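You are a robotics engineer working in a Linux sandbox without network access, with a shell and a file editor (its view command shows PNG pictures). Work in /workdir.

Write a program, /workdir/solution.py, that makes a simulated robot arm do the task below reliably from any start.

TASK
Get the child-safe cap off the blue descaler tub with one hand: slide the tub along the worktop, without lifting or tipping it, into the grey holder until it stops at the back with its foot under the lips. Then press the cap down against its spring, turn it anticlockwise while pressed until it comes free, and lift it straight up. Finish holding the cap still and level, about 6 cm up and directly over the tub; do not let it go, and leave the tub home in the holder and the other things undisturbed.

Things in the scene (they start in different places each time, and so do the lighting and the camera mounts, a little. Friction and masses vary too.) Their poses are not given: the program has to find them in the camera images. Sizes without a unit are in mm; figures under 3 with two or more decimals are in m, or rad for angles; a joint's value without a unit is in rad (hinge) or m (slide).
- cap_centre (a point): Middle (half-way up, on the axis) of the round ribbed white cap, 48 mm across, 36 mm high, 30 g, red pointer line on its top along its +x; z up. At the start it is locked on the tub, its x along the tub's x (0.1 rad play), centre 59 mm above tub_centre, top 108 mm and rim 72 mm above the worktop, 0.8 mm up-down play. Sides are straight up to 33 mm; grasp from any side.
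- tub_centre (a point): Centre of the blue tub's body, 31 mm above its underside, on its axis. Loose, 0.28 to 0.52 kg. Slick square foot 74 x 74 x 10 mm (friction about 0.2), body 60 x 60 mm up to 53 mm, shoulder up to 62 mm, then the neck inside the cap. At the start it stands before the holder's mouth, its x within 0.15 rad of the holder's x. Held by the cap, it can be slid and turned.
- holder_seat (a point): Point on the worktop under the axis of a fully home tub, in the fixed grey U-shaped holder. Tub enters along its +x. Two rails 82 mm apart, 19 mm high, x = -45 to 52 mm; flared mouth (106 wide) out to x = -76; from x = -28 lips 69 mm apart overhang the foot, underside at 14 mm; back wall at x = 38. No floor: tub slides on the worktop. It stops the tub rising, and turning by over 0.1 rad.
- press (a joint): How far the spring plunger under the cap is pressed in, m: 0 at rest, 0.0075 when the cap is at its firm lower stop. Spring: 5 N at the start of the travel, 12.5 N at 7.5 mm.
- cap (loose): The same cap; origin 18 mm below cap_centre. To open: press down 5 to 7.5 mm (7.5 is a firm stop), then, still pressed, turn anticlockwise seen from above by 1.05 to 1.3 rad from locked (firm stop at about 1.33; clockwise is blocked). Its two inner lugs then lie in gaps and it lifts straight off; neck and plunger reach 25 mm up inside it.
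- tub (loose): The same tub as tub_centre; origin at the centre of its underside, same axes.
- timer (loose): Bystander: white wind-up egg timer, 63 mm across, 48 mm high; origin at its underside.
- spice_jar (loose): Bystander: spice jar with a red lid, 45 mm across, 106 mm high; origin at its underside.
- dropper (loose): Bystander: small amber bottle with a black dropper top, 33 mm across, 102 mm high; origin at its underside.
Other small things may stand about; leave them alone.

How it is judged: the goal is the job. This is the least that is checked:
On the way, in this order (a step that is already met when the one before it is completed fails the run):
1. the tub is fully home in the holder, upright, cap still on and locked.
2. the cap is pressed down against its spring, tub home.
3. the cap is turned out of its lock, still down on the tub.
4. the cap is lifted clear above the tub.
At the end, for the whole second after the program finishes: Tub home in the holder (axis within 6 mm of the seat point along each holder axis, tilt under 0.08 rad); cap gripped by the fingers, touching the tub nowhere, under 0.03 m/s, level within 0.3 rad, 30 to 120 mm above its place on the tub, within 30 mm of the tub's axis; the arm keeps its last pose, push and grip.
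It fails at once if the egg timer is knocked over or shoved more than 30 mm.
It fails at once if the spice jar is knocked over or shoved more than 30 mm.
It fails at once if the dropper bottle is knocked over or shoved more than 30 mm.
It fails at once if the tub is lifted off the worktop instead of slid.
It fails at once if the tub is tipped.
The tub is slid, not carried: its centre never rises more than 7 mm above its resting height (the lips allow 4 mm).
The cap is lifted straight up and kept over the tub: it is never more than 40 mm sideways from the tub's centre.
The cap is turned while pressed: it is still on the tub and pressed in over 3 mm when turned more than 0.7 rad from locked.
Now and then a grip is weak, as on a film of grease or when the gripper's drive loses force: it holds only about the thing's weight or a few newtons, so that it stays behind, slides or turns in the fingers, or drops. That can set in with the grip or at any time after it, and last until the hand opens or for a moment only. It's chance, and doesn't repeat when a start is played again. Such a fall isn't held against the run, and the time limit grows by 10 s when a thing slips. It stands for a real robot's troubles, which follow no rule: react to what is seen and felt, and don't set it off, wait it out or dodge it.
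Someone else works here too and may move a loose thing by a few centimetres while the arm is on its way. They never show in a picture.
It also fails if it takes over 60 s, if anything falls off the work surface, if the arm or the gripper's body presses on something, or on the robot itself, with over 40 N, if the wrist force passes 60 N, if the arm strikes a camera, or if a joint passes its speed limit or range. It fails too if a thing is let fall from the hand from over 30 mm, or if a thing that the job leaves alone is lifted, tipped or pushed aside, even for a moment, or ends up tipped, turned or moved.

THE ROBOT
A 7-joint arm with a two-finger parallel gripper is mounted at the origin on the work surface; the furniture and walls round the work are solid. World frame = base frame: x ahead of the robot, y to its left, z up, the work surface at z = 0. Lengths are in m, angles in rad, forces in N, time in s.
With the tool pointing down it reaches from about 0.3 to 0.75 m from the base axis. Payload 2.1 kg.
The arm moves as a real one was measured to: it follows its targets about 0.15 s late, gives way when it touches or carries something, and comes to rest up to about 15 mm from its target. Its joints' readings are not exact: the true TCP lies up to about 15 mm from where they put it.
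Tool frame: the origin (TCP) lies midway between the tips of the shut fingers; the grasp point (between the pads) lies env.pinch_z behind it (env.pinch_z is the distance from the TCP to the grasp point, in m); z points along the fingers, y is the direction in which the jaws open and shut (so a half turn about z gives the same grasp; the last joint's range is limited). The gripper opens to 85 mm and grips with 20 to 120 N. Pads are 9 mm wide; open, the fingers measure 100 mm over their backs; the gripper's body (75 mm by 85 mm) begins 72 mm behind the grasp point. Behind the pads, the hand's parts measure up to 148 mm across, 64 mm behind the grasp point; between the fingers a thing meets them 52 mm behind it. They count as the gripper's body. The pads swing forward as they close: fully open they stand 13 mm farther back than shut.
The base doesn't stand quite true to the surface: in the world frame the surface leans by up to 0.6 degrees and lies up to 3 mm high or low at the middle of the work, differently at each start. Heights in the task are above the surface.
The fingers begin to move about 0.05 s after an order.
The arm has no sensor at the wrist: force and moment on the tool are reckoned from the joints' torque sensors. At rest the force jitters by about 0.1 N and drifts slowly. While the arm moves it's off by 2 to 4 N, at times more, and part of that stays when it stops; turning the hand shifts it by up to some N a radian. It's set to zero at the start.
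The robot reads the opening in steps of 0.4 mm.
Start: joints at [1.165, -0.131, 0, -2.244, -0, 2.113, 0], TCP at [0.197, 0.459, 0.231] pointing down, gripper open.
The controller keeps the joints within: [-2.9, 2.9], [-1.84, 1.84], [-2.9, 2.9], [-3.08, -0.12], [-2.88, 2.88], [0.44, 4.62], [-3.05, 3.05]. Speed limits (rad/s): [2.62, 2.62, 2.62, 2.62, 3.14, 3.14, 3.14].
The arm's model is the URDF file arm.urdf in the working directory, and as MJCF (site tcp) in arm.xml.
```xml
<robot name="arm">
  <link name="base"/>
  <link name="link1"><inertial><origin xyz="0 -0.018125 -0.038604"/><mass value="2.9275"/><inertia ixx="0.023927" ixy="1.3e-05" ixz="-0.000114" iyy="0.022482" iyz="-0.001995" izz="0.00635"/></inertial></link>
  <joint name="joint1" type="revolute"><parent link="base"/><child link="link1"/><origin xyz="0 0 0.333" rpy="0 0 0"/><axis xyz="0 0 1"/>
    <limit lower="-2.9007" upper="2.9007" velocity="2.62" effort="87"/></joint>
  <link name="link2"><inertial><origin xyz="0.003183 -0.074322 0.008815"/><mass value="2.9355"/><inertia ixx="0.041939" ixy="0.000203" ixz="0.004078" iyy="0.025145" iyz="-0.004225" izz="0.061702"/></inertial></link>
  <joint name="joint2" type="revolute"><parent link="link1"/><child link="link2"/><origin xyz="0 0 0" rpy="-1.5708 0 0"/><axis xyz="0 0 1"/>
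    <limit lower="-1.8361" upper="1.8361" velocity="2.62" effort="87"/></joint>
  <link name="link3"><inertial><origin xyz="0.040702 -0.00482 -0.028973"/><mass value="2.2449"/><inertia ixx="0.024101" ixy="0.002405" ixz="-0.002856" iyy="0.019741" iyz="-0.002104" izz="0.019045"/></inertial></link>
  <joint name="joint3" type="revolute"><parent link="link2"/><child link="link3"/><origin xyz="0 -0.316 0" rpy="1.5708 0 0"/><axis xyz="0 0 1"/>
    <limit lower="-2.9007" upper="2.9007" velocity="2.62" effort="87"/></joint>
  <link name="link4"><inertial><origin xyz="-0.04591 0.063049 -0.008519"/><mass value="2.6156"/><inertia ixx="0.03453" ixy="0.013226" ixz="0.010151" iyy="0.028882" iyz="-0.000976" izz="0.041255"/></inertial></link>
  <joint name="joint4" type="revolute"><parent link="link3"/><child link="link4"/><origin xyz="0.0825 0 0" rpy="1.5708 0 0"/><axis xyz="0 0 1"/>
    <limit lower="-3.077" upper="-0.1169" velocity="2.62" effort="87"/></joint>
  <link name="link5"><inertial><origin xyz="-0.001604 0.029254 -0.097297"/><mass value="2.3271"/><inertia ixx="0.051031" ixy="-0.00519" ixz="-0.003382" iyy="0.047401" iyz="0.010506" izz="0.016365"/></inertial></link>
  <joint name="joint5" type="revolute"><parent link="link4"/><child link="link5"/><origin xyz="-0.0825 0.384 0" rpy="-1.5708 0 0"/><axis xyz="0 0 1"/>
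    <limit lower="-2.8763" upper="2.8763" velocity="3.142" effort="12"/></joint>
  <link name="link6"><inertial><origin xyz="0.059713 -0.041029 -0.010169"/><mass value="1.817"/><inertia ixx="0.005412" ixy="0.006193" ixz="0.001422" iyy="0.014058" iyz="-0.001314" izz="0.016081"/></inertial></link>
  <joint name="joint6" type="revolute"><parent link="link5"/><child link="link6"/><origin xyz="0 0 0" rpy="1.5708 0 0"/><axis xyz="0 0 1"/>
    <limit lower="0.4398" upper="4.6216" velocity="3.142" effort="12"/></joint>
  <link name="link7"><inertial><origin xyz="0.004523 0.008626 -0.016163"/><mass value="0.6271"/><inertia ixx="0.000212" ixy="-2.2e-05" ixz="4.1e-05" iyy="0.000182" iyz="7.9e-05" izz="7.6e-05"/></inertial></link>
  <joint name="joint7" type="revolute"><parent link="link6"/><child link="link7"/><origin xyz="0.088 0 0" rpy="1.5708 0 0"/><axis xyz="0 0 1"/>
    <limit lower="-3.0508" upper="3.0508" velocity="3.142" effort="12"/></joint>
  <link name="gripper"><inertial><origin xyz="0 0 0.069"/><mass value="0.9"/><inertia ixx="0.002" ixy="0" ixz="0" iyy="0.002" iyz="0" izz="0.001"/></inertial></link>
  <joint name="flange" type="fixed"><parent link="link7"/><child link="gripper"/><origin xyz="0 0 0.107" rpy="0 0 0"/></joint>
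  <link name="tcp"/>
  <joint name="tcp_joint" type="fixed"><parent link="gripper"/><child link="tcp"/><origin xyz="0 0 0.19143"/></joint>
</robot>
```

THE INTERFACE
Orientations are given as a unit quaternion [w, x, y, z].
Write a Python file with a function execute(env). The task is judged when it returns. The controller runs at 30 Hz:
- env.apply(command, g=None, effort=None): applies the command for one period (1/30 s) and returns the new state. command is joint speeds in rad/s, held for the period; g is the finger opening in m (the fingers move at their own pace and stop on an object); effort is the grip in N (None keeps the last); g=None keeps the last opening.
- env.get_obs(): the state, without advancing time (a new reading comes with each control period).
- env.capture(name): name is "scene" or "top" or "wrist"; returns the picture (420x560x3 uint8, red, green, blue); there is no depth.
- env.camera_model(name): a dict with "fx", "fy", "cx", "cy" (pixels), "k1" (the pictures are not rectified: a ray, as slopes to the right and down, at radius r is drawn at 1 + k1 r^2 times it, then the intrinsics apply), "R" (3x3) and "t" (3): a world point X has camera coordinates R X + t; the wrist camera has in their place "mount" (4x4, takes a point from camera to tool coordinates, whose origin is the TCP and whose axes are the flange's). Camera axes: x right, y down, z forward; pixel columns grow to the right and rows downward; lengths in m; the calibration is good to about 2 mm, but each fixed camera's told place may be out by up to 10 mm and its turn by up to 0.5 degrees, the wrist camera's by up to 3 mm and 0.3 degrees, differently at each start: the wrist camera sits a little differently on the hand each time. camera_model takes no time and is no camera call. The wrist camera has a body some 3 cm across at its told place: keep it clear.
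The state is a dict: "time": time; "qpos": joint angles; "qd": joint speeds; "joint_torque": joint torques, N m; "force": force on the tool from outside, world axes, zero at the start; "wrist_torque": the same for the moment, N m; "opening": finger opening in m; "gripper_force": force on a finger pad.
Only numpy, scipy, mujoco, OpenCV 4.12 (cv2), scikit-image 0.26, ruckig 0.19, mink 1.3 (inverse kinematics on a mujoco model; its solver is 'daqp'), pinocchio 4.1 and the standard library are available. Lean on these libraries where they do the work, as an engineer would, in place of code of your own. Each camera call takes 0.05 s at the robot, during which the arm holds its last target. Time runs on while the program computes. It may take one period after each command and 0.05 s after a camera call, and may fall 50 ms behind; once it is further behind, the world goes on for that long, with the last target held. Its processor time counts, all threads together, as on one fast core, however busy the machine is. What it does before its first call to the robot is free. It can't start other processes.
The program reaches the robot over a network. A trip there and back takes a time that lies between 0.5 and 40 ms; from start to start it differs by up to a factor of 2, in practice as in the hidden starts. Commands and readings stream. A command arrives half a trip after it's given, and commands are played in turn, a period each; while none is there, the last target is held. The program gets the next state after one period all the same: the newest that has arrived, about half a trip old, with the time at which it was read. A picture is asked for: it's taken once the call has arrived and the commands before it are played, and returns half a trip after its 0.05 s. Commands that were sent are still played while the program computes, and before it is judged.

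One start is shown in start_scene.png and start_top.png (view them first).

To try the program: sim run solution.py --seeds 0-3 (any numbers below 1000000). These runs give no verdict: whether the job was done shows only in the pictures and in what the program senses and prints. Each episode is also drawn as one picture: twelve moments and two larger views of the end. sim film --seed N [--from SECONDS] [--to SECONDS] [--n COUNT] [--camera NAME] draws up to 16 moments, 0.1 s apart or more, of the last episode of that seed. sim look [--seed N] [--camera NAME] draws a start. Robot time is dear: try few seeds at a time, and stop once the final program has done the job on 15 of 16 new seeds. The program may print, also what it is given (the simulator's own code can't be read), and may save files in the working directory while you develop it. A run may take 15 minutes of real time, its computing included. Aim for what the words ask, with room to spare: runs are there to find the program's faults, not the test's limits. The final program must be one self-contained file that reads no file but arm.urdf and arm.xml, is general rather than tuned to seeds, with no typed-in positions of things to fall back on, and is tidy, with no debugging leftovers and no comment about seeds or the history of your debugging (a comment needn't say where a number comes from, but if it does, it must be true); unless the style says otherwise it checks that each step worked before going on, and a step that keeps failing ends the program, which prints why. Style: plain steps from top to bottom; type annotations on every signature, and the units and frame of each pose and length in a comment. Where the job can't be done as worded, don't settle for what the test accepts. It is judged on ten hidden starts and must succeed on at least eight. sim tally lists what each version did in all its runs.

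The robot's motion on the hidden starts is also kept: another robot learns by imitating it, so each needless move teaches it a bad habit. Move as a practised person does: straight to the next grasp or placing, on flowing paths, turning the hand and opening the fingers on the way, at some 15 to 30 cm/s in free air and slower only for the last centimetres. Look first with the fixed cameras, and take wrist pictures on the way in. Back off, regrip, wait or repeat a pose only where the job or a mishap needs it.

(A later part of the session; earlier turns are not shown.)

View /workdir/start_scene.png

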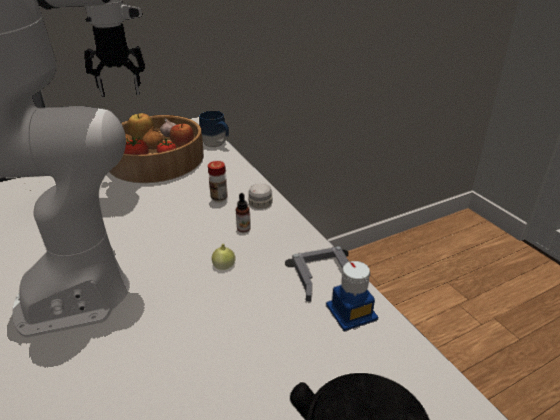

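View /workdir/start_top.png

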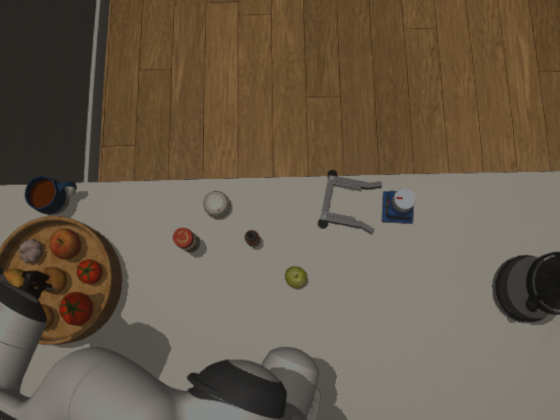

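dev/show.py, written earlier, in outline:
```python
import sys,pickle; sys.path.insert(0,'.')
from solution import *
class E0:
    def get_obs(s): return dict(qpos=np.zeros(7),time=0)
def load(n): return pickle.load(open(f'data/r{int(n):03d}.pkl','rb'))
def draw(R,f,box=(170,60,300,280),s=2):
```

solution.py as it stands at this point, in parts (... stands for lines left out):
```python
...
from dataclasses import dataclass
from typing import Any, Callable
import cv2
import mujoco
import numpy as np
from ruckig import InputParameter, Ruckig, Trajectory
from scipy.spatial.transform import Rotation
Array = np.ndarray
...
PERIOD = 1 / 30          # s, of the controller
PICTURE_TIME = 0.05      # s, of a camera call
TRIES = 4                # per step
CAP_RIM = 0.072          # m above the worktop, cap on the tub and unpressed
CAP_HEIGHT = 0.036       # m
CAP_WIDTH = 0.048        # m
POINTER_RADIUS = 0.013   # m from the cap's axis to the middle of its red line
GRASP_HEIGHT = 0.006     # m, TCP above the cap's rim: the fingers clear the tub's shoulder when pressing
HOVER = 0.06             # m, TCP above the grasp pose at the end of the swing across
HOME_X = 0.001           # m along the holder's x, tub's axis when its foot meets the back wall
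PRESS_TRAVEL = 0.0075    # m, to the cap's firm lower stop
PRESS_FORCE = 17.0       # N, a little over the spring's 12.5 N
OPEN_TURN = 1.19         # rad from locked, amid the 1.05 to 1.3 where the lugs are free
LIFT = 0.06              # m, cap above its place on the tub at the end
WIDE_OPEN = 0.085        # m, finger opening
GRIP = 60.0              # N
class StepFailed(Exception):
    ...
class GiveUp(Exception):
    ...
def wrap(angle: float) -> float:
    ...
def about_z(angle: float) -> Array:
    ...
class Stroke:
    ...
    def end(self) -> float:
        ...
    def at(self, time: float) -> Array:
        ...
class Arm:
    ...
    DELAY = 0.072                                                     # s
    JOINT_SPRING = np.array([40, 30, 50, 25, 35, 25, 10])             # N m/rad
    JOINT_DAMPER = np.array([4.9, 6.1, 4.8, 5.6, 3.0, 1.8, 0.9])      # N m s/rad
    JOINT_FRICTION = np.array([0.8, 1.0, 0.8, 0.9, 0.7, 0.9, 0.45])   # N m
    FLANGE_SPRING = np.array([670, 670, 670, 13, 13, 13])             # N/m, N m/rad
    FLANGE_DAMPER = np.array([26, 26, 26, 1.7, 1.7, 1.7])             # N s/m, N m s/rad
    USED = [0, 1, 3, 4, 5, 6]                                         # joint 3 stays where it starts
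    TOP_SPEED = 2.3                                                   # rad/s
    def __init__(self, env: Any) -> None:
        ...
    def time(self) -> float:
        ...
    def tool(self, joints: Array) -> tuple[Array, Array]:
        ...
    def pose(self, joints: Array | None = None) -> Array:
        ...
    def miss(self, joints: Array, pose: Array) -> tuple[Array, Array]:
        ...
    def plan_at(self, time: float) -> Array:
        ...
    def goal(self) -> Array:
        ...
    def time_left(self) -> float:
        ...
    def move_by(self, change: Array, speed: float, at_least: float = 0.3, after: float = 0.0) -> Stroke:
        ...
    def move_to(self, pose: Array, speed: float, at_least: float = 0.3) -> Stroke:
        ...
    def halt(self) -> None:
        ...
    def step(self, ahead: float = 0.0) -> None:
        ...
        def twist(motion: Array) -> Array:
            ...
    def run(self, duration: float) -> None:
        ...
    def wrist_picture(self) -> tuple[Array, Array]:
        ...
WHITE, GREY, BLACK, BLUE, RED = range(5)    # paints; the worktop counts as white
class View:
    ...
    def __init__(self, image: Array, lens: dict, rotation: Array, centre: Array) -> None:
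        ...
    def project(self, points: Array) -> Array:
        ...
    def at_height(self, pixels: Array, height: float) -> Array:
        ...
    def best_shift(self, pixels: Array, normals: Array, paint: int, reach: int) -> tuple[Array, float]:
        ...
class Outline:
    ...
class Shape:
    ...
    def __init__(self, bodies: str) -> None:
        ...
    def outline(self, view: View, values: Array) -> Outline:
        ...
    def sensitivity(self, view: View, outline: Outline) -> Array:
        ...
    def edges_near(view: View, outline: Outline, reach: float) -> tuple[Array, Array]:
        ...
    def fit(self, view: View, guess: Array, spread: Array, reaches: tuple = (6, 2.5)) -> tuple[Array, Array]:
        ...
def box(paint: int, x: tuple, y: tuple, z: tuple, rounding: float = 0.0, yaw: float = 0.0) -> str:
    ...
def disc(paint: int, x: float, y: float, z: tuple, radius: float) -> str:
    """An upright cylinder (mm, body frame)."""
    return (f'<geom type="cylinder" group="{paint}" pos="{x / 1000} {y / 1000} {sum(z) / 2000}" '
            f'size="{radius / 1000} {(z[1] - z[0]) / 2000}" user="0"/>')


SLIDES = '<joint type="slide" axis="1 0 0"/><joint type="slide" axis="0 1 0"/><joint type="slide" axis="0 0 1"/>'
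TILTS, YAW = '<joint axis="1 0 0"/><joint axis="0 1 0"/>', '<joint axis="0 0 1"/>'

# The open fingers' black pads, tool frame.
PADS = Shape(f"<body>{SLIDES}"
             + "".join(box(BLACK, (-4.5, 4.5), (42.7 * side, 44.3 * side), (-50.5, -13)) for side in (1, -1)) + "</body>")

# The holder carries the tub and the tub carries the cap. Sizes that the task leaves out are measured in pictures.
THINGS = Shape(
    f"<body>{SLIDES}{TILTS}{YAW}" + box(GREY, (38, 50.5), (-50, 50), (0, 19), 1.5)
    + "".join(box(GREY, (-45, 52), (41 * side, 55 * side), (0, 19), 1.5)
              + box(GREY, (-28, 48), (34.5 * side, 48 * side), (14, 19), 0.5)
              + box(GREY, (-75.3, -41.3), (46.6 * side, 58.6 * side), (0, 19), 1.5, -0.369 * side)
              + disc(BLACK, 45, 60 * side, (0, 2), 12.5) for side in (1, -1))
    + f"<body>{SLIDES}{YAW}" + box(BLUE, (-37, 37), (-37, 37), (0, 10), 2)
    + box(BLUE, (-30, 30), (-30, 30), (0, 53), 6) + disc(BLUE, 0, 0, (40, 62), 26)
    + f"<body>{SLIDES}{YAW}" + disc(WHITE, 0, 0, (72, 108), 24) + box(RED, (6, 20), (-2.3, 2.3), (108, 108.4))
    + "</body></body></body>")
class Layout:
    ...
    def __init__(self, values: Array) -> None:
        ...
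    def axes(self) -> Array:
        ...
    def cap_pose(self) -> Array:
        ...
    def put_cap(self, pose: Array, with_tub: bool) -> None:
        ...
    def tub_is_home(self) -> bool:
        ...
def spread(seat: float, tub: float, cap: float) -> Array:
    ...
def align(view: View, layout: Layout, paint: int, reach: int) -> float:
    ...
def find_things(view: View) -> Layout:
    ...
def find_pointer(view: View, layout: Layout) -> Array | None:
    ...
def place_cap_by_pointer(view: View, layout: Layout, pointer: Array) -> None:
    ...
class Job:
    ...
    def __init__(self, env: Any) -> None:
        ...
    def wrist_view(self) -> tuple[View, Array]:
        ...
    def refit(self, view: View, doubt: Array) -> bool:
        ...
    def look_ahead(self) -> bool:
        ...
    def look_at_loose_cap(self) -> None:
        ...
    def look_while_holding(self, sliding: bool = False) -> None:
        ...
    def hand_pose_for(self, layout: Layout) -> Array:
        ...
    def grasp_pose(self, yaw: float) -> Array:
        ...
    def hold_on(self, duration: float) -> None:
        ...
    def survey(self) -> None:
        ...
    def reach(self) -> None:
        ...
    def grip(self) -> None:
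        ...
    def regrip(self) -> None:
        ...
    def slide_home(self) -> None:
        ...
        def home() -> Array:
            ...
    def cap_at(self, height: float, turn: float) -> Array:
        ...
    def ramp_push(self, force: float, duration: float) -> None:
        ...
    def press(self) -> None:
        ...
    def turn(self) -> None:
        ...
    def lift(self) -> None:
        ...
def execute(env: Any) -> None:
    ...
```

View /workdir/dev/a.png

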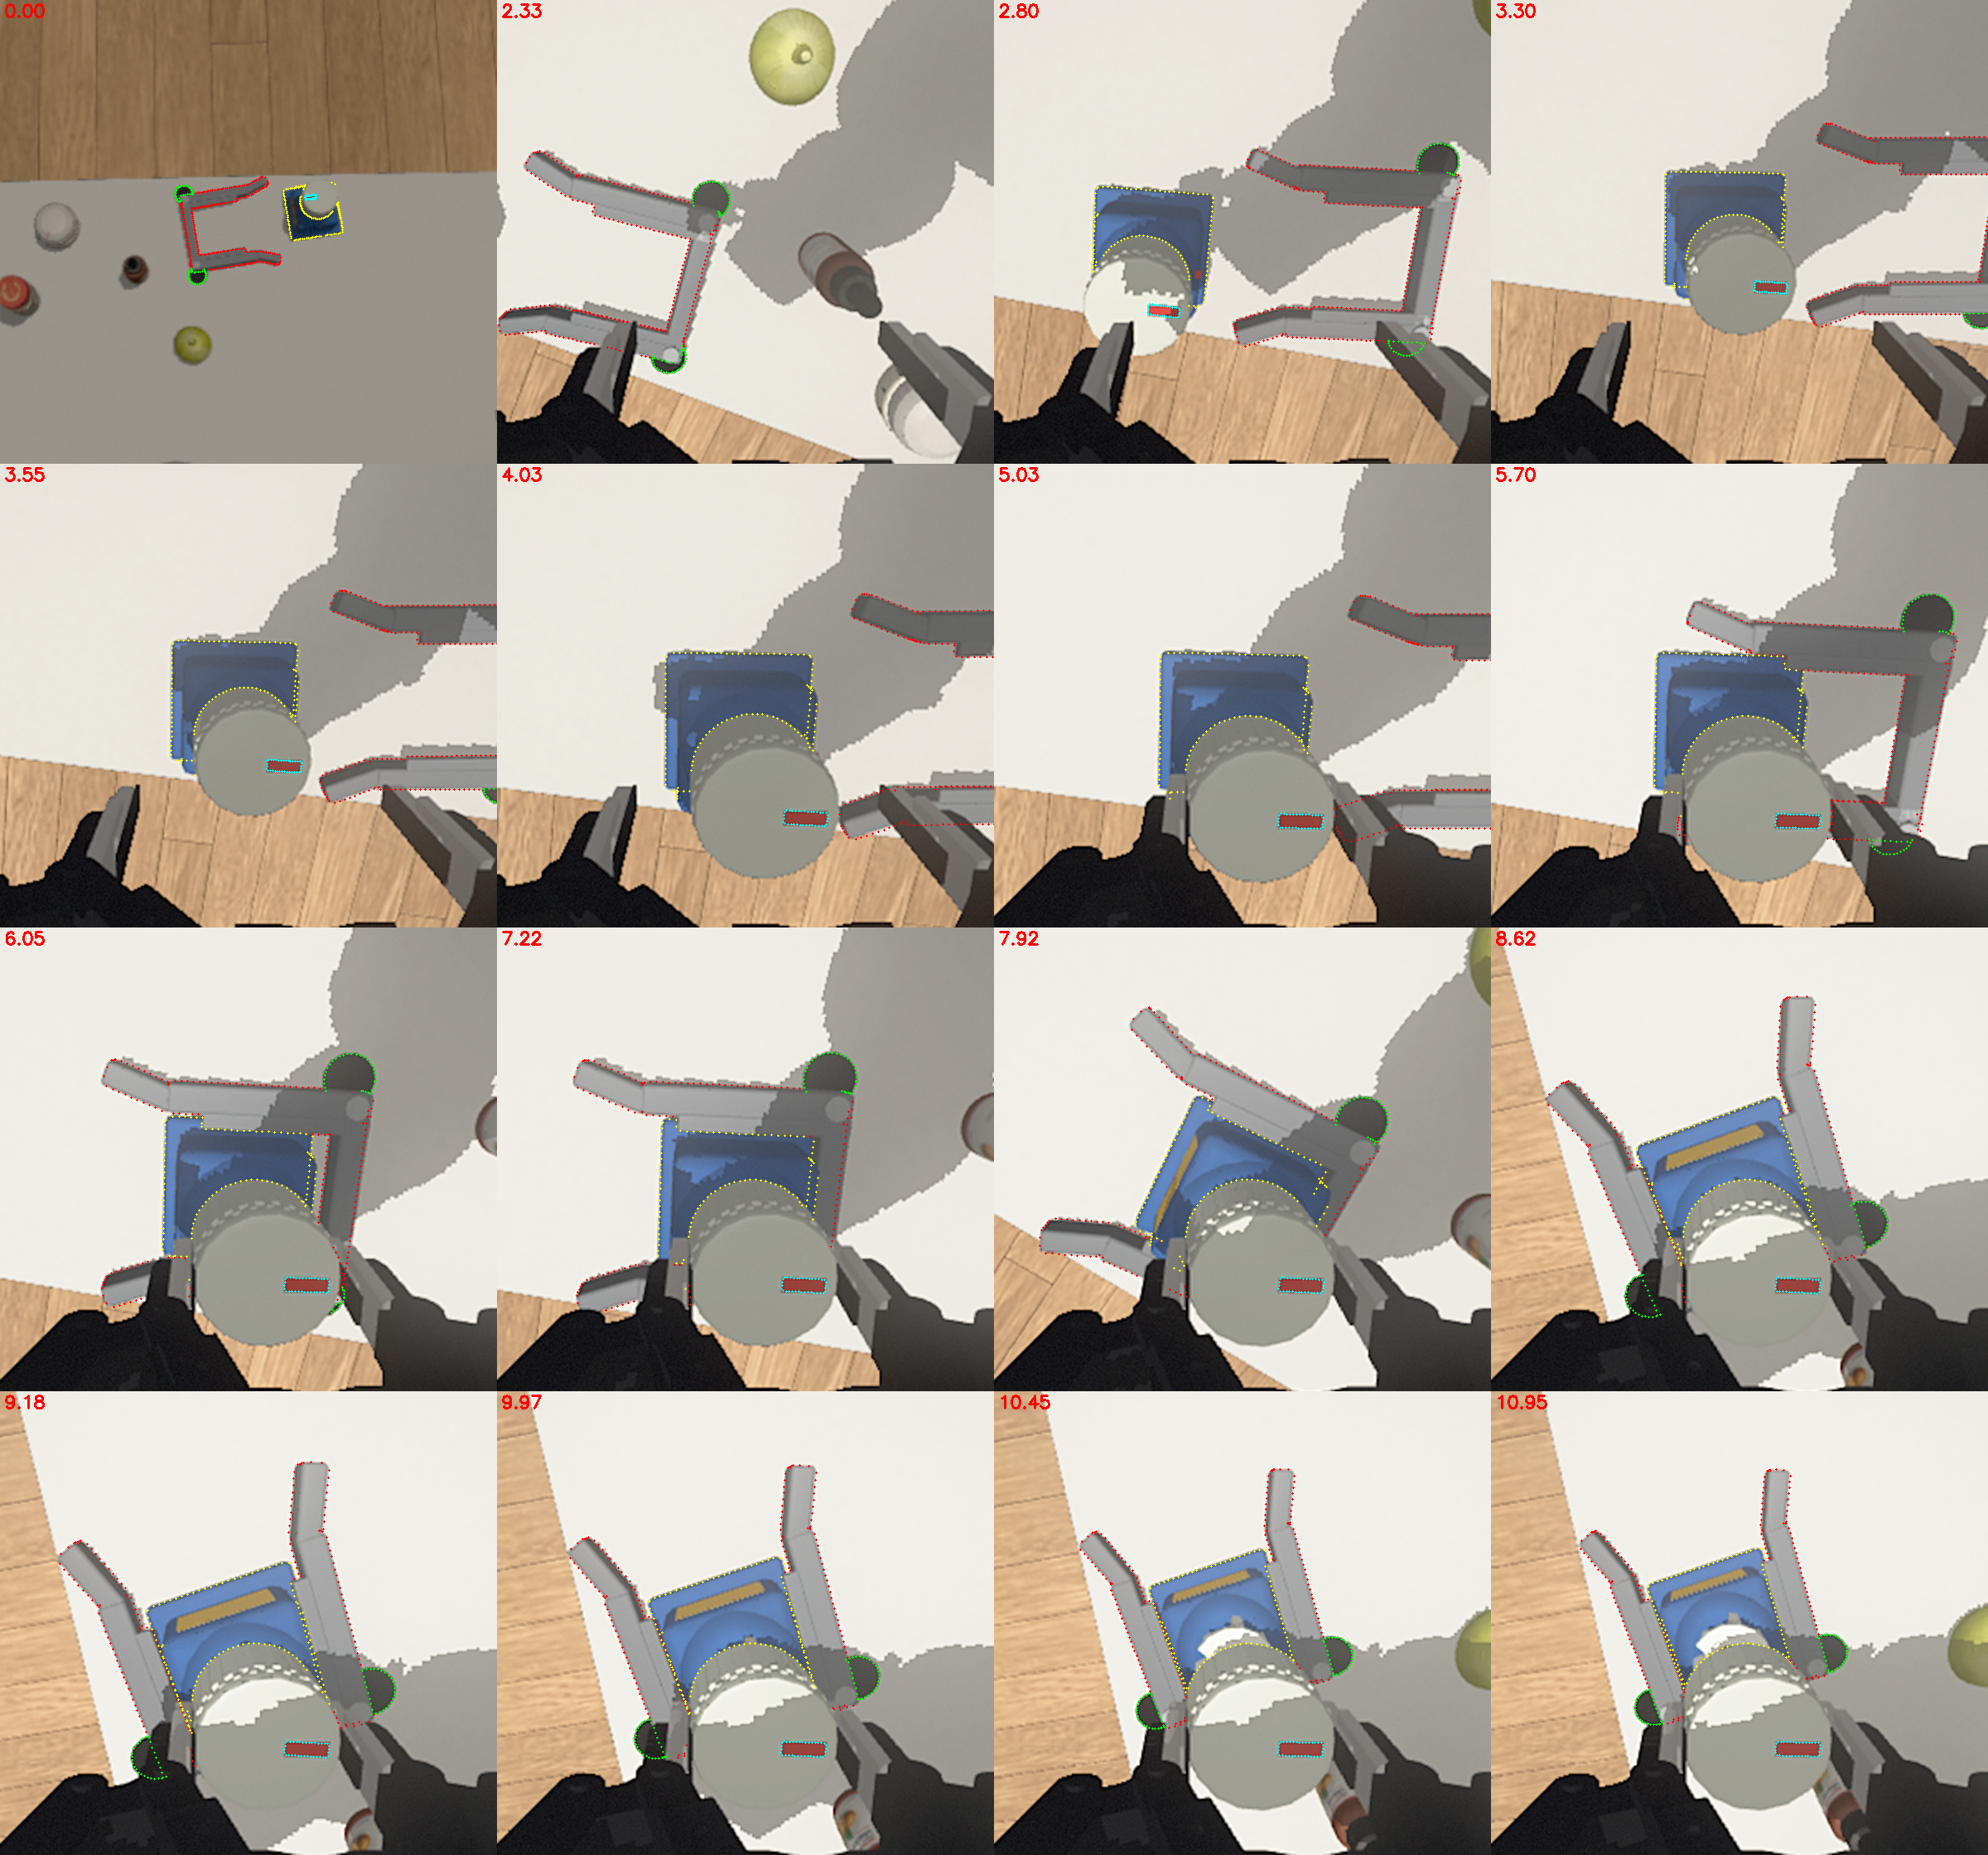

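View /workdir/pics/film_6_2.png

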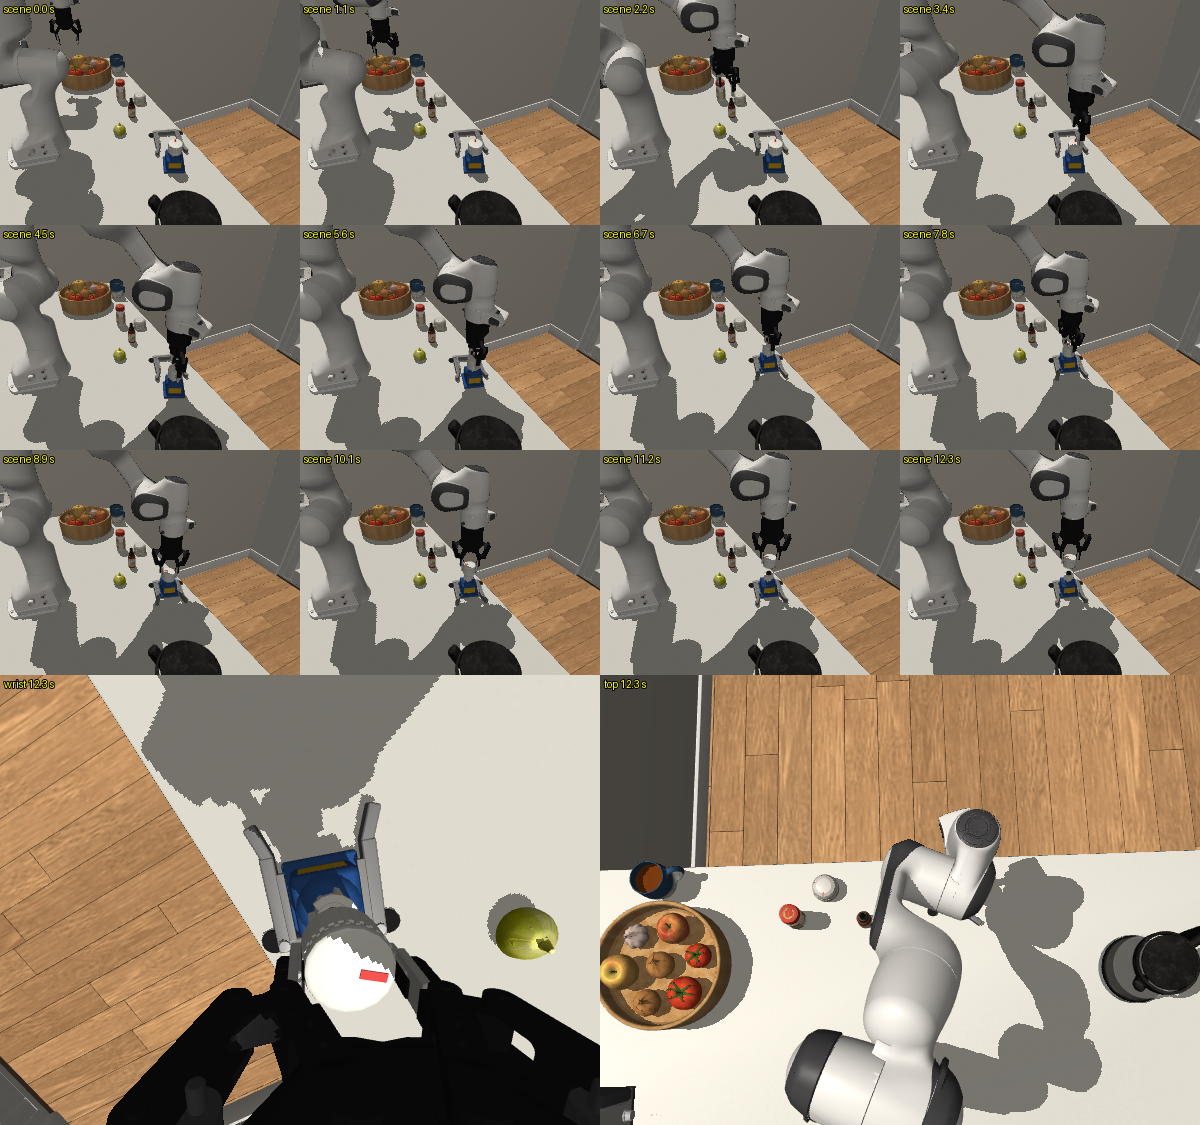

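```bash
cd /workdir; cat > dev/cal.py <<'E'
import sys; sys.path.insert(0,'dev')
from show import *
from multiprocessing import Pool
D=dict(back=50.5,wall=38,rail=55,rend=52,rr=1.5,fx=-58.3,fy=52.6,fl=17,fw=6,fa=369,px=45,py=60,pr=12.5,ph=2,footr=2,bodyr=6,capr=24,rim=72,p0=6,p1=20,pw=2.3,pz=108.4,lip=34.5,lipx=-28)
step={k:.5 for k in D}; step['fa']=15; step['pw']=.2
def mk(D):
    g=type('o',(),D)
    return Shape(f"<body>{SLIDES}{TILTS}{YAW}" + box(GREY, (g.wall, g.back), (-50, 50), (0, 19), g.rr)
    + "".join(box(GREY, (-45, g.rend), (41 * side, g.rail * side), (0, 19), g.rr)
              + box(GREY, (g.lipx, 48), (g.lip * side, 48 * side), (14, 19), 0.5)
              + box(GREY, (g.fx-g.fl, g.fx+g.fl), ((g.fy-g.fw) * side, (g.fy+g.fw) * side), (0, 19), g.rr, -g.fa/1000 * side)
              + disc(BLACK, g.px, g.py * side, (0, g.ph), g.pr) for side in (1, -1))
    + f"<body>{SLIDES}{YAW}" + box(BLUE, (-37, 37), (-37, 37), (0, 10), g.footr)
    + box(BLUE, (-30, 30), (-30, 30), (0, 53), g.bodyr) + disc(BLUE, 0, 0, (40, 62), 26)
    + f"<body>{SLIDES}{YAW}" + disc(WHITE, 0, 0, (g.rim, 108), g.capr) + box(RED, (g.p0, g.p1), (-g.pw, g.pw), (g.pz-.4, g.pz))
    + "</body></body></body>")
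items=[]
for n in (2,3,4,5):
    R=load(n); tg=[t for t,e in R['ev'] if e=='grip'][0]
    for k,f in enumerate(R['fits'][1:]):
        nm,im,o=R['pics'][f[0]]; pre=o['time']<tg
        if (k%2==0 if pre else k%5==0) and f[5][12]<.005:
            g=f[5].copy(); g[8]=0; sp=spread(.005,.005,.002); sp[3:5]=.01; sp[8]=1e-5
            if pre: g[10:]=0; sp[10:]=1e-5
            items.append((View(im,R['cams'][nm],f[1],f[2]),g,sp))
def cost(D):
    S=mk(D); c=0;N=0
    for v,g,sp in items:
        x,_=S.fit(v,g,sp,(2.5,)); ol=S.outline(v,x); wh,st=S.edges_near(v,ol,2.5)
        c+=(np.minimum(st*3,1)*np.exp(-wh**2/2/.5**2)).max(1).sum(); N+=len(wh)
    return -c/N
if __name__=='__main__':
  print(len(items),cost(D))
  with Pool(4) as P:
    for rnd in range(3):
      for k in D:
        if k in('wall','rim','lip','lipx'): continue
        xs=np.array([-1.5,-.5,.5,1.5])*step[k]; cs=P.map(cost,[{**D,k:max(D[k]+x,.1) if D[k]>0 else D[k]+x} for x in xs]); a=np.polyfit(xs,cs,2)
        D[k]=round(float(D[k]+(np.clip(-a[1]/2/a[0],xs[0],xs[-1]) if a[0]>0 else xs[np.argmin(cs)])),2)
        if k in ('rr','footr','ph'): D[k]=min(max(D[k],.1),4)
      print(cost(D),D,flush=True)
E
export OMP_NUM_THREADS=1 OPENBLAS_NUM_THREADS=1; time python dev/cal.py; for n in 3 4 5; do python dev/show.py $n 1 | awk '/== lift/{f=1} f&&!/FIT/' | sed -n 8,30p | cut -c1-130; echo; done
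```

```text
25 -0.6592504492748903
-0.7642207463467903 {'back': 51.25, 'wall': 38, 'rail': 54.86, 'rend': 51.87, 'rr': 1.32, 'fx': -58.83, 'fy': 52.52, 'fl': 17.13, 'fw': 5.83, 'fa': 356.24, 'px': 44.25, 'py': 60.36, 'pr': 12.6, 'ph': 2.23, 'footr': 2.08, 'bodyr': 6.43, 'capr': 24.75, 'rim': 72, 'p0': 5.6, 'p1': 19.25, 'pw': 2.38, 'pz': 108.65, 'lip': 34.5, 'lipx': -28}
-0.7800601197324863 {'back': 51.48, 'wall': 38, 'rail': 54.93, 'rend': 51.71, 'rr': 1.4, 'fx': -59.09, 'fy': 52.47, 'fl': 17.4, 'fw': 5.82, 'fa': 353.18, 'px': 44.13, 'py': 60.38, 'pr': 12.68, 'ph': 2.5, 'footr': 1.33, 'bodyr': 6.48, 'capr': 24.72, 'rim': 72, 'p0': 5.36, 'p1': 19.23, 'pw': 2.39, 'pz': 108.78, 'lip': 34.5, 'lipx': -28}
-0.7832642471835521 {'back': 51.5, 'wall': 38, 'rail': 55.02, 'rend': 51.71, 'rr': 1.41, 'fx': -59.06, 'fy': 52.45, 'fl': 17.56, 'fw': 5.83, 'fa': 352.72, 'px': 44.07, 'py': 60.33, 'pr': 12.71, 'ph': 2.62, 'footr': 1.4, 'bodyr': 6.43, 'capr': 24.7, 'rim': 72, 'p0': 5.34, 'p1': 19.21, 'pw': 2.39, 'pz': 108.9, 'lip': 34.5, 'lipx': -28}
9.46 [ 436.8  -88.2   74.1 1389.6] err[ 1.  -1.8  0.5 -0.7 -3.5 -1.1] v0 F[ 1.   0.9 13.1] op46.0 gf63 push-6
9.49 [ 436.8  -88.3   74.2 1389.6] err[ 0.9 -1.8  0.4 -0.7 -3.2 -1.1] v1 F[ 1.   0.8 11.2] op46.0 gf63 push-4
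9.53 [ 437.   -88.3   74.6 1389.6] err[ 0.8 -1.8  0.4 -0.5 -2.5 -1.1] v1 F[-1.1  1.9 11.1] op46.0 gf63 push-2
9.56 [ 437.1  -88.3   75.2 1389.6] err[ 0.6 -1.8  0.2 -0.3 -1.3 -1.1] v2 F[-1.7  1.7 10.1] op46.0 gf63 push-0
9.59 [ 437.3  -88.3   76.2 1389.6] err[ 0.5 -1.7 -0.2  0.1  0.4 -1.1] v4 F[-1.9  2.3  8.8] op46.0 gf63 push-0
9.62 [ 437.5  -88.4   77.7 1389.6] err[ 0.3 -1.7 -0.8  0.4  2.2 -1.1] v5 F[-1.6  0.8  7.4] op46.0 gf62 push-0
9.66 [ 437.7  -88.4   79.7 1389.5] err[ 0.  -1.6 -1.6  0.8  3.9 -1.1] v6 F[-0.4  0.3  5.2] op46.0 gf62 push-0
9.69 [ 437.8  -88.5   81.8 1389.5] err[-0.1 -1.6 -2.4  1.   5.3 -1.1] v7 F[0.1 1.3 3.3] op46.0 gf62 push-0
9.72 [ 438.2  -88.5   83.9 1389.5] err[-0.4 -1.5 -2.7  1.4  7.2 -1.1] v6 F[ 0.9  1.  -0.5] op46.0 gf62 push-0
9.81 [ 438.3  -88.5   87.8 1389.5] err[-0.6 -1.4 -1.3  1.8  9.3 -1.1] v4 F[-0.5  0.1 -1.5] op46.0 gf61 push-0
9.84 [ 438.   -88.5   89.1 1389.5] err[-0.4 -1.4 -0.2  1.8  9.2 -1.1] v4 F[ 0.6 -0.1 -2.3] op46.0 gf61 push-0
9.88 [ 437.8  -88.5   90.4 1389.5] err[-0.2 -1.5  1.   1.8  9.2 -1.1] v4 F[-0.1 -0.1 -3.5] op46.0 gf61 push-0
9.91 [ 437.5  -88.4   91.7 1389.5] err[ 0.1 -1.5  2.4  1.7  8.7 -1.1] v4 F[-0.3  0.  -2.9] op46.0 gf61 push-0
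9.94 [ 437.1  -88.3   93.2 1389.5] err[ 0.5 -1.6  3.6  1.6  8.1 -1.1] v5 F[ 0.7 -0.9 -3.6] op46.0 gf61 push-0
9.97 [ 436.9  -88.3   95.  1389.5] err[ 0.6 -1.6  4.4  1.6  8.1 -1.1] v6 F[ 0.7 -1.4 -4.2] op46.0 gf61 push-0
10.07 [ 436.8  -88.3  102.  1389.5] err[ 0.7 -1.5  4.8  1.4  7.2 -1. ] v9 F[ 1.5  1.  -2.3] op46.0 gf61 push-0
10.10 [ 436.7  -88.2  105.1 1389.5] err[ 0.8 -1.5  4.3  1.3  6.7 -1. ] v9 F[ 1.1  1.  -1.3] op46.0 gf61 push-0
10.13 [ 436.7  -88.2  108.2 1389.5] err[ 0.8 -1.5  3.9  1.3  6.8 -1. ] v9 F[ 2.4  0.9 -1.1] op46.0 gf61 push-0
10.17 [ 436.6  -88.2  111.3 1389.5] err[ 0.9 -1.5  3.4  1.3  6.7 -1. ] v10 F[ 2.2  1.2 -1.5] op46.0 gf61 push-0
10.20 [ 436.5  -88.2  114.5 1389.5] err[ 0.9 -1.5  2.9  1.3  6.6 -1. ] v10 F[ 2.4  1.9 -3.1] op46.0 gf61 push-0
10.28 [ 436.2  -88.1  122.4 1389.5] err[ 1.1 -1.5  1.7  1.3  6.8 -1.1] v9 F[ 1.   1.4 -1.3] op46.0 gf61 push-0
10.32 [ 436.1  -88.1  125.3 1389.5] err[ 1.2 -1.5  1.3  1.3  6.8 -1.1] v8 F[ 0.8  1.8 -0.8] op46.0 gf61 push-0
10.35 [ 436.   -88.1  127.9 1389.5] err[ 1.3 -1.5  1.2  1.3  7.1 -1.1] v7 F[ 1.2  0.5 -0.8] op46.0 gf61 push-0

9.69 [ 419.6 -189.7   72.2 1272.7] err[ 0.3 -1.4  1.5 -1.  -2.3 -0.1] v0 F[ 0.9 -2.3  9.5] op45.6 gf67 push-6
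9.72 [ 419.8 -189.8   72.5 1272.7] err[ 0.1 -1.3  1.3 -0.7 -1.6 -0.1] v1 F[-0.1 -1.9  8.9] op45.6 gf67 push-4
9.76 [ 420.  -189.9   73.1 1272.7] err[-0.1 -1.2  1.  -0.2 -0.6 -0.1] v2 F[-3.2 -1.3  8.9] op45.6 gf67 push-2
9.79 [ 420.  -189.9   73.8 1272.7] err[-0.1 -1.1  0.6  0.3  0.5 -0.1] v3 F[-3.2 -1.   6.4] op45.6 gf67 push-0
9.82 [ 420.1 -189.9   75.  1272.7] err[-0.2 -1.1  0.1  0.8  1.8 -0.1] v4 F[-3.1 -1.7  4.7] op45.6 gf67 push-0
9.86 [ 420.3 -190.    76.7 1272.7] err[-0.4 -1.  -0.7  1.6  3.4 -0.1] v6 F[-4.3 -1.6  2.4] op45.6 gf67 push-0
9.89 [ 420.6 -190.2   78.7 1272.6] err[-0.7 -0.8 -1.6  2.2  4.9 -0. ] v7 F[-2.4 -2.5  2.2] op45.6 gf67 push-0
9.93 [ 420.8 -190.3   80.9 1272.6] err[-1.  -0.7 -2.3  3.   6.6 -0. ] v6 F[-0.2 -2.8 -2.2] op45.6 gf66 push-0
9.96 [ 421.2 -190.5   82.8 1272.6] err[-1.4 -0.5 -2.5  3.8  8.4 -0. ] v5 F[-0.9 -1.1 -2.2] op45.6 gf66 push-0
9.99 [ 421.3 -190.5   84.3 1272.6] err[-1.5 -0.4 -2.1  4.2  9.2 -0. ] v4 F[-0.2 -1.3 -2.4] op45.6 gf66 push-0
10.07 [ 420.8 -190.3   87.6 1272.6] err[-1.1 -0.6  0.4  4.1  9.  -0. ] v4 F[-0.3 -1.6 -5.3] op45.6 gf66 push-0
10.11 [ 420.5 -190.1   89.  1272.6] err[-0.9 -0.7  1.5  3.9  8.5 -0. ] v4 F[ 0.3 -0.7 -3.7] op45.6 gf66 push-0
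10.14 [ 420.  -189.9   90.4 1272.6] err[-0.4 -0.8  2.8  3.5  7.7 -0. ] v5 F[-0.  -2.3 -3.6] op45.6 gf66 push-0
10.18 [ 419.7 -189.8   92.1 1272.6] err[-0.2 -0.9  3.8  3.3  7.4  0. ] v5 F[ 0.5 -3.3 -4. ] op45.6 gf66 push-0
10.21 [ 419.6 -189.7   94.1 1272.6] err[-0.1 -0.9  4.5  3.3  7.2 -0. ] v7 F[-0.6 -2.4 -5.2] op45.6 gf66 push-0
10.24 [ 419.5 -189.7   96.4 1272.6] err[-0.1 -0.9  4.8  3.2  7.1  0. ] v8 F[-0.  -3.  -4.7] op45.6 gf66 push-0
10.32 [ 419.2 -189.5  103.7 1272.7] err[ 0.1 -1.   4.2  2.4  5.4 -0. ] v10 F[-1.1 -0.2 -4.5] op45.6 gf66 push-0
10.36 [ 419.2 -189.5  107.  1272.7] err[ 0.  -0.9  3.5  2.3  5.1 -0. ] v10 F[-0.4 -1.9 -4.3] op45.6 gf66 push-0
10.39 [ 419.2 -189.5  110.3 1272.6] err[-0.  -0.9  2.9  2.4  5.4 -0. ] v10 F[-0.  -0.3 -5.2] op45.6 gf66 push-0
10.43 [ 419.1 -189.5  113.5 1272.7] err[ 0.  -0.9  2.3  2.5  5.6 -0. ] v9 F[-1.7 -0.2 -3.4] op45.6 gf66 push-0
10.46 [ 419.  -189.4  116.6 1272.7] err[ 0.1 -0.9  1.9  2.5  5.7 -0. ] v9 F[-2.6 -1.6 -2.7] op45.6 gf66 push-0
10.49 [ 418.8 -189.3  119.6 1272.7] err[ 0.2 -0.9  1.6  2.5  5.7 -0. ] v9 F[-0.6 -0.7 -2.1] op45.6 gf66 push-0
10.57 [ 418.3 -189.1  126.3 1272.7] err[ 0.7 -1.1  1.4  2.4  5.5 -0. ] v8 F[-1.3 -0.1 -3.4] op45.6 gf66 push-0

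9.46 [ 429.  -181.    72.1 1051.3] err[-0.5 -1.5  0.1 -0.1 -0.3 -1.1] v0 F[-0.1 -2.8 13.5] op46.0 gf63 push-6
9.49 [ 429.  -181.    72.3 1051.3] err[-0.6 -1.5  0.1  0.  -0.  -1.1] v0 F[-0.4 -2.9 11.5] op46.0 gf63 push-4
9.53 [ 429.2 -181.1   72.6 1051.3] err[-0.8 -1.5  0.1  0.3  0.6 -1.1] v1 F[-2.3 -2.8 10.6] op46.0 gf63 push-2
9.56 [ 429.2 -181.1   73.2 1051.3] err[-0.8 -1.4 -0.1  0.4  0.8 -1.1] v2 F[-3.1 -2.6 10.4] op46.0 gf63 push-0
9.59 [ 429.2 -181.1   74.3 1051.3] err[-0.8 -1.4 -0.6  0.6  1.3 -1.1] v4 F[-2.6 -1.   8.8] op46.0 gf63 push-0
9.62 [ 429.3 -181.1   75.8 1051.2] err[-0.9 -1.4 -1.3  0.8  1.9 -1. ] v5 F[-2.8 -0.1  7.8] op46.0 gf62 push-0
9.66 [ 429.2 -181.2   77.8 1051.2] err[-0.9 -1.4 -2.1  1.1  2.5 -1. ] v6 F[-1.4 -1.9  5. ] op46.0 gf62 push-0
9.69 [ 429.2 -181.2   79.9 1051.1] err[-0.8 -1.4 -2.8  1.3  3.1 -0.9] v6 F[-1.5 -1.7  1.4] op46.0 gf62 push-0
9.72 [ 429.2 -181.2   81.8 1051. ] err[-0.8 -1.3 -3.   1.6  3.8 -0.8] v5 F[ 0.6 -2.1 -1.2] op46.0 gf62 push-0
9.82 [ 428.8 -181.2   85.6 1050.8] err[-0.5 -1.4 -0.8  1.8  4.2 -0.6] v4 F[-1.1 -2.1 -2.4] op46.0 gf62 push-0
9.85 [ 428.6 -181.1   86.7 1050.8] err[-0.3 -1.5  0.5  1.7  3.9 -0.6] v3 F[-0.3 -2.1 -3.1] op46.0 gf62 push-0
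9.88 [ 428.4 -181.    87.9 1050.8] err[-0.1 -1.5  1.9  1.6  3.8 -0.6] v4 F[-0.3 -2.5 -4.6] op46.0 gf61 push-0
9.92 [ 428.2 -180.9   89.2 1050.8] err[ 0.1 -1.6  3.3  1.3  3.2 -0.6] v4 F[-0.6 -3.  -4.9] op46.0 gf61 push-0
9.95 [ 428.1 -180.9   90.8 1050.8] err[ 0.1 -1.7  4.3  1.   2.5 -0.6] v6 F[-0.4 -1.7 -3.5] op46.0 gf61 push-0
10.03 [ 428.4 -181.    96.8 1050.7] err[-0.3 -1.5  5.   0.5  1.2 -0.5] v9 F[-0.7 -0.3 -1.6] op46.0 gf61 push-0
10.07 [ 428.7 -181.2   99.9 1050.7] err[-0.6 -1.4  4.6  0.4  0.9 -0.5] v10 F[ 0.8 -0.4 -2.9] op46.0 gf62 push-0
10.10 [ 429.  -181.3  103.1 1050.7] err[-1.  -1.3  4.   0.5  1.2 -0.5] v10 F[ 0.9 -2.  -3. ] op46.0 gf61 push-0
10.13 [ 429.2 -181.4  106.3 1050.7] err[-1.2 -1.2  3.4  0.5  1.4 -0.5] v10 F[ 1.  -1.7 -2.6] op46.0 gf61 push-0
10.17 [ 429.3 -181.4  109.6 1050.7] err[-1.3 -1.2  2.8  0.6  1.5 -0.5] v10 F[ 0.3 -1.4 -2.4] op46.0 gf61 push-0
10.20 [ 429.3 -181.4  112.9 1050.7] err[-1.2 -1.2  2.2  0.6  1.6 -0.5] v10 F[ 0.6 -0.5 -1.9] op46.0 gf61 push-0
10.28 [ 428.8 -181.2  120.5 1050.7] err[-0.8 -1.4  1.2  0.7  1.7 -0.5] v9 F[-0.2 -0.5 -2.3] op46.0 gf61 push-0
10.32 [ 428.5 -181.1  123.3 1050.7] err[-0.6 -1.5  1.   0.7  1.7 -0.5] v8 F[ 1.  -1.3 -1.9] op46.0 gf61 push-0
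10.35 [ 428.3 -181.   125.8 1050.7] err[-0.4 -1.6  1.1  0.8  1.9 -0.5] v7 F[-0.1 -0.4 -2.2] op46.0 gf61 push-0


real	0m21.330s
user	1m14.029s
sys	0m0.300s
```

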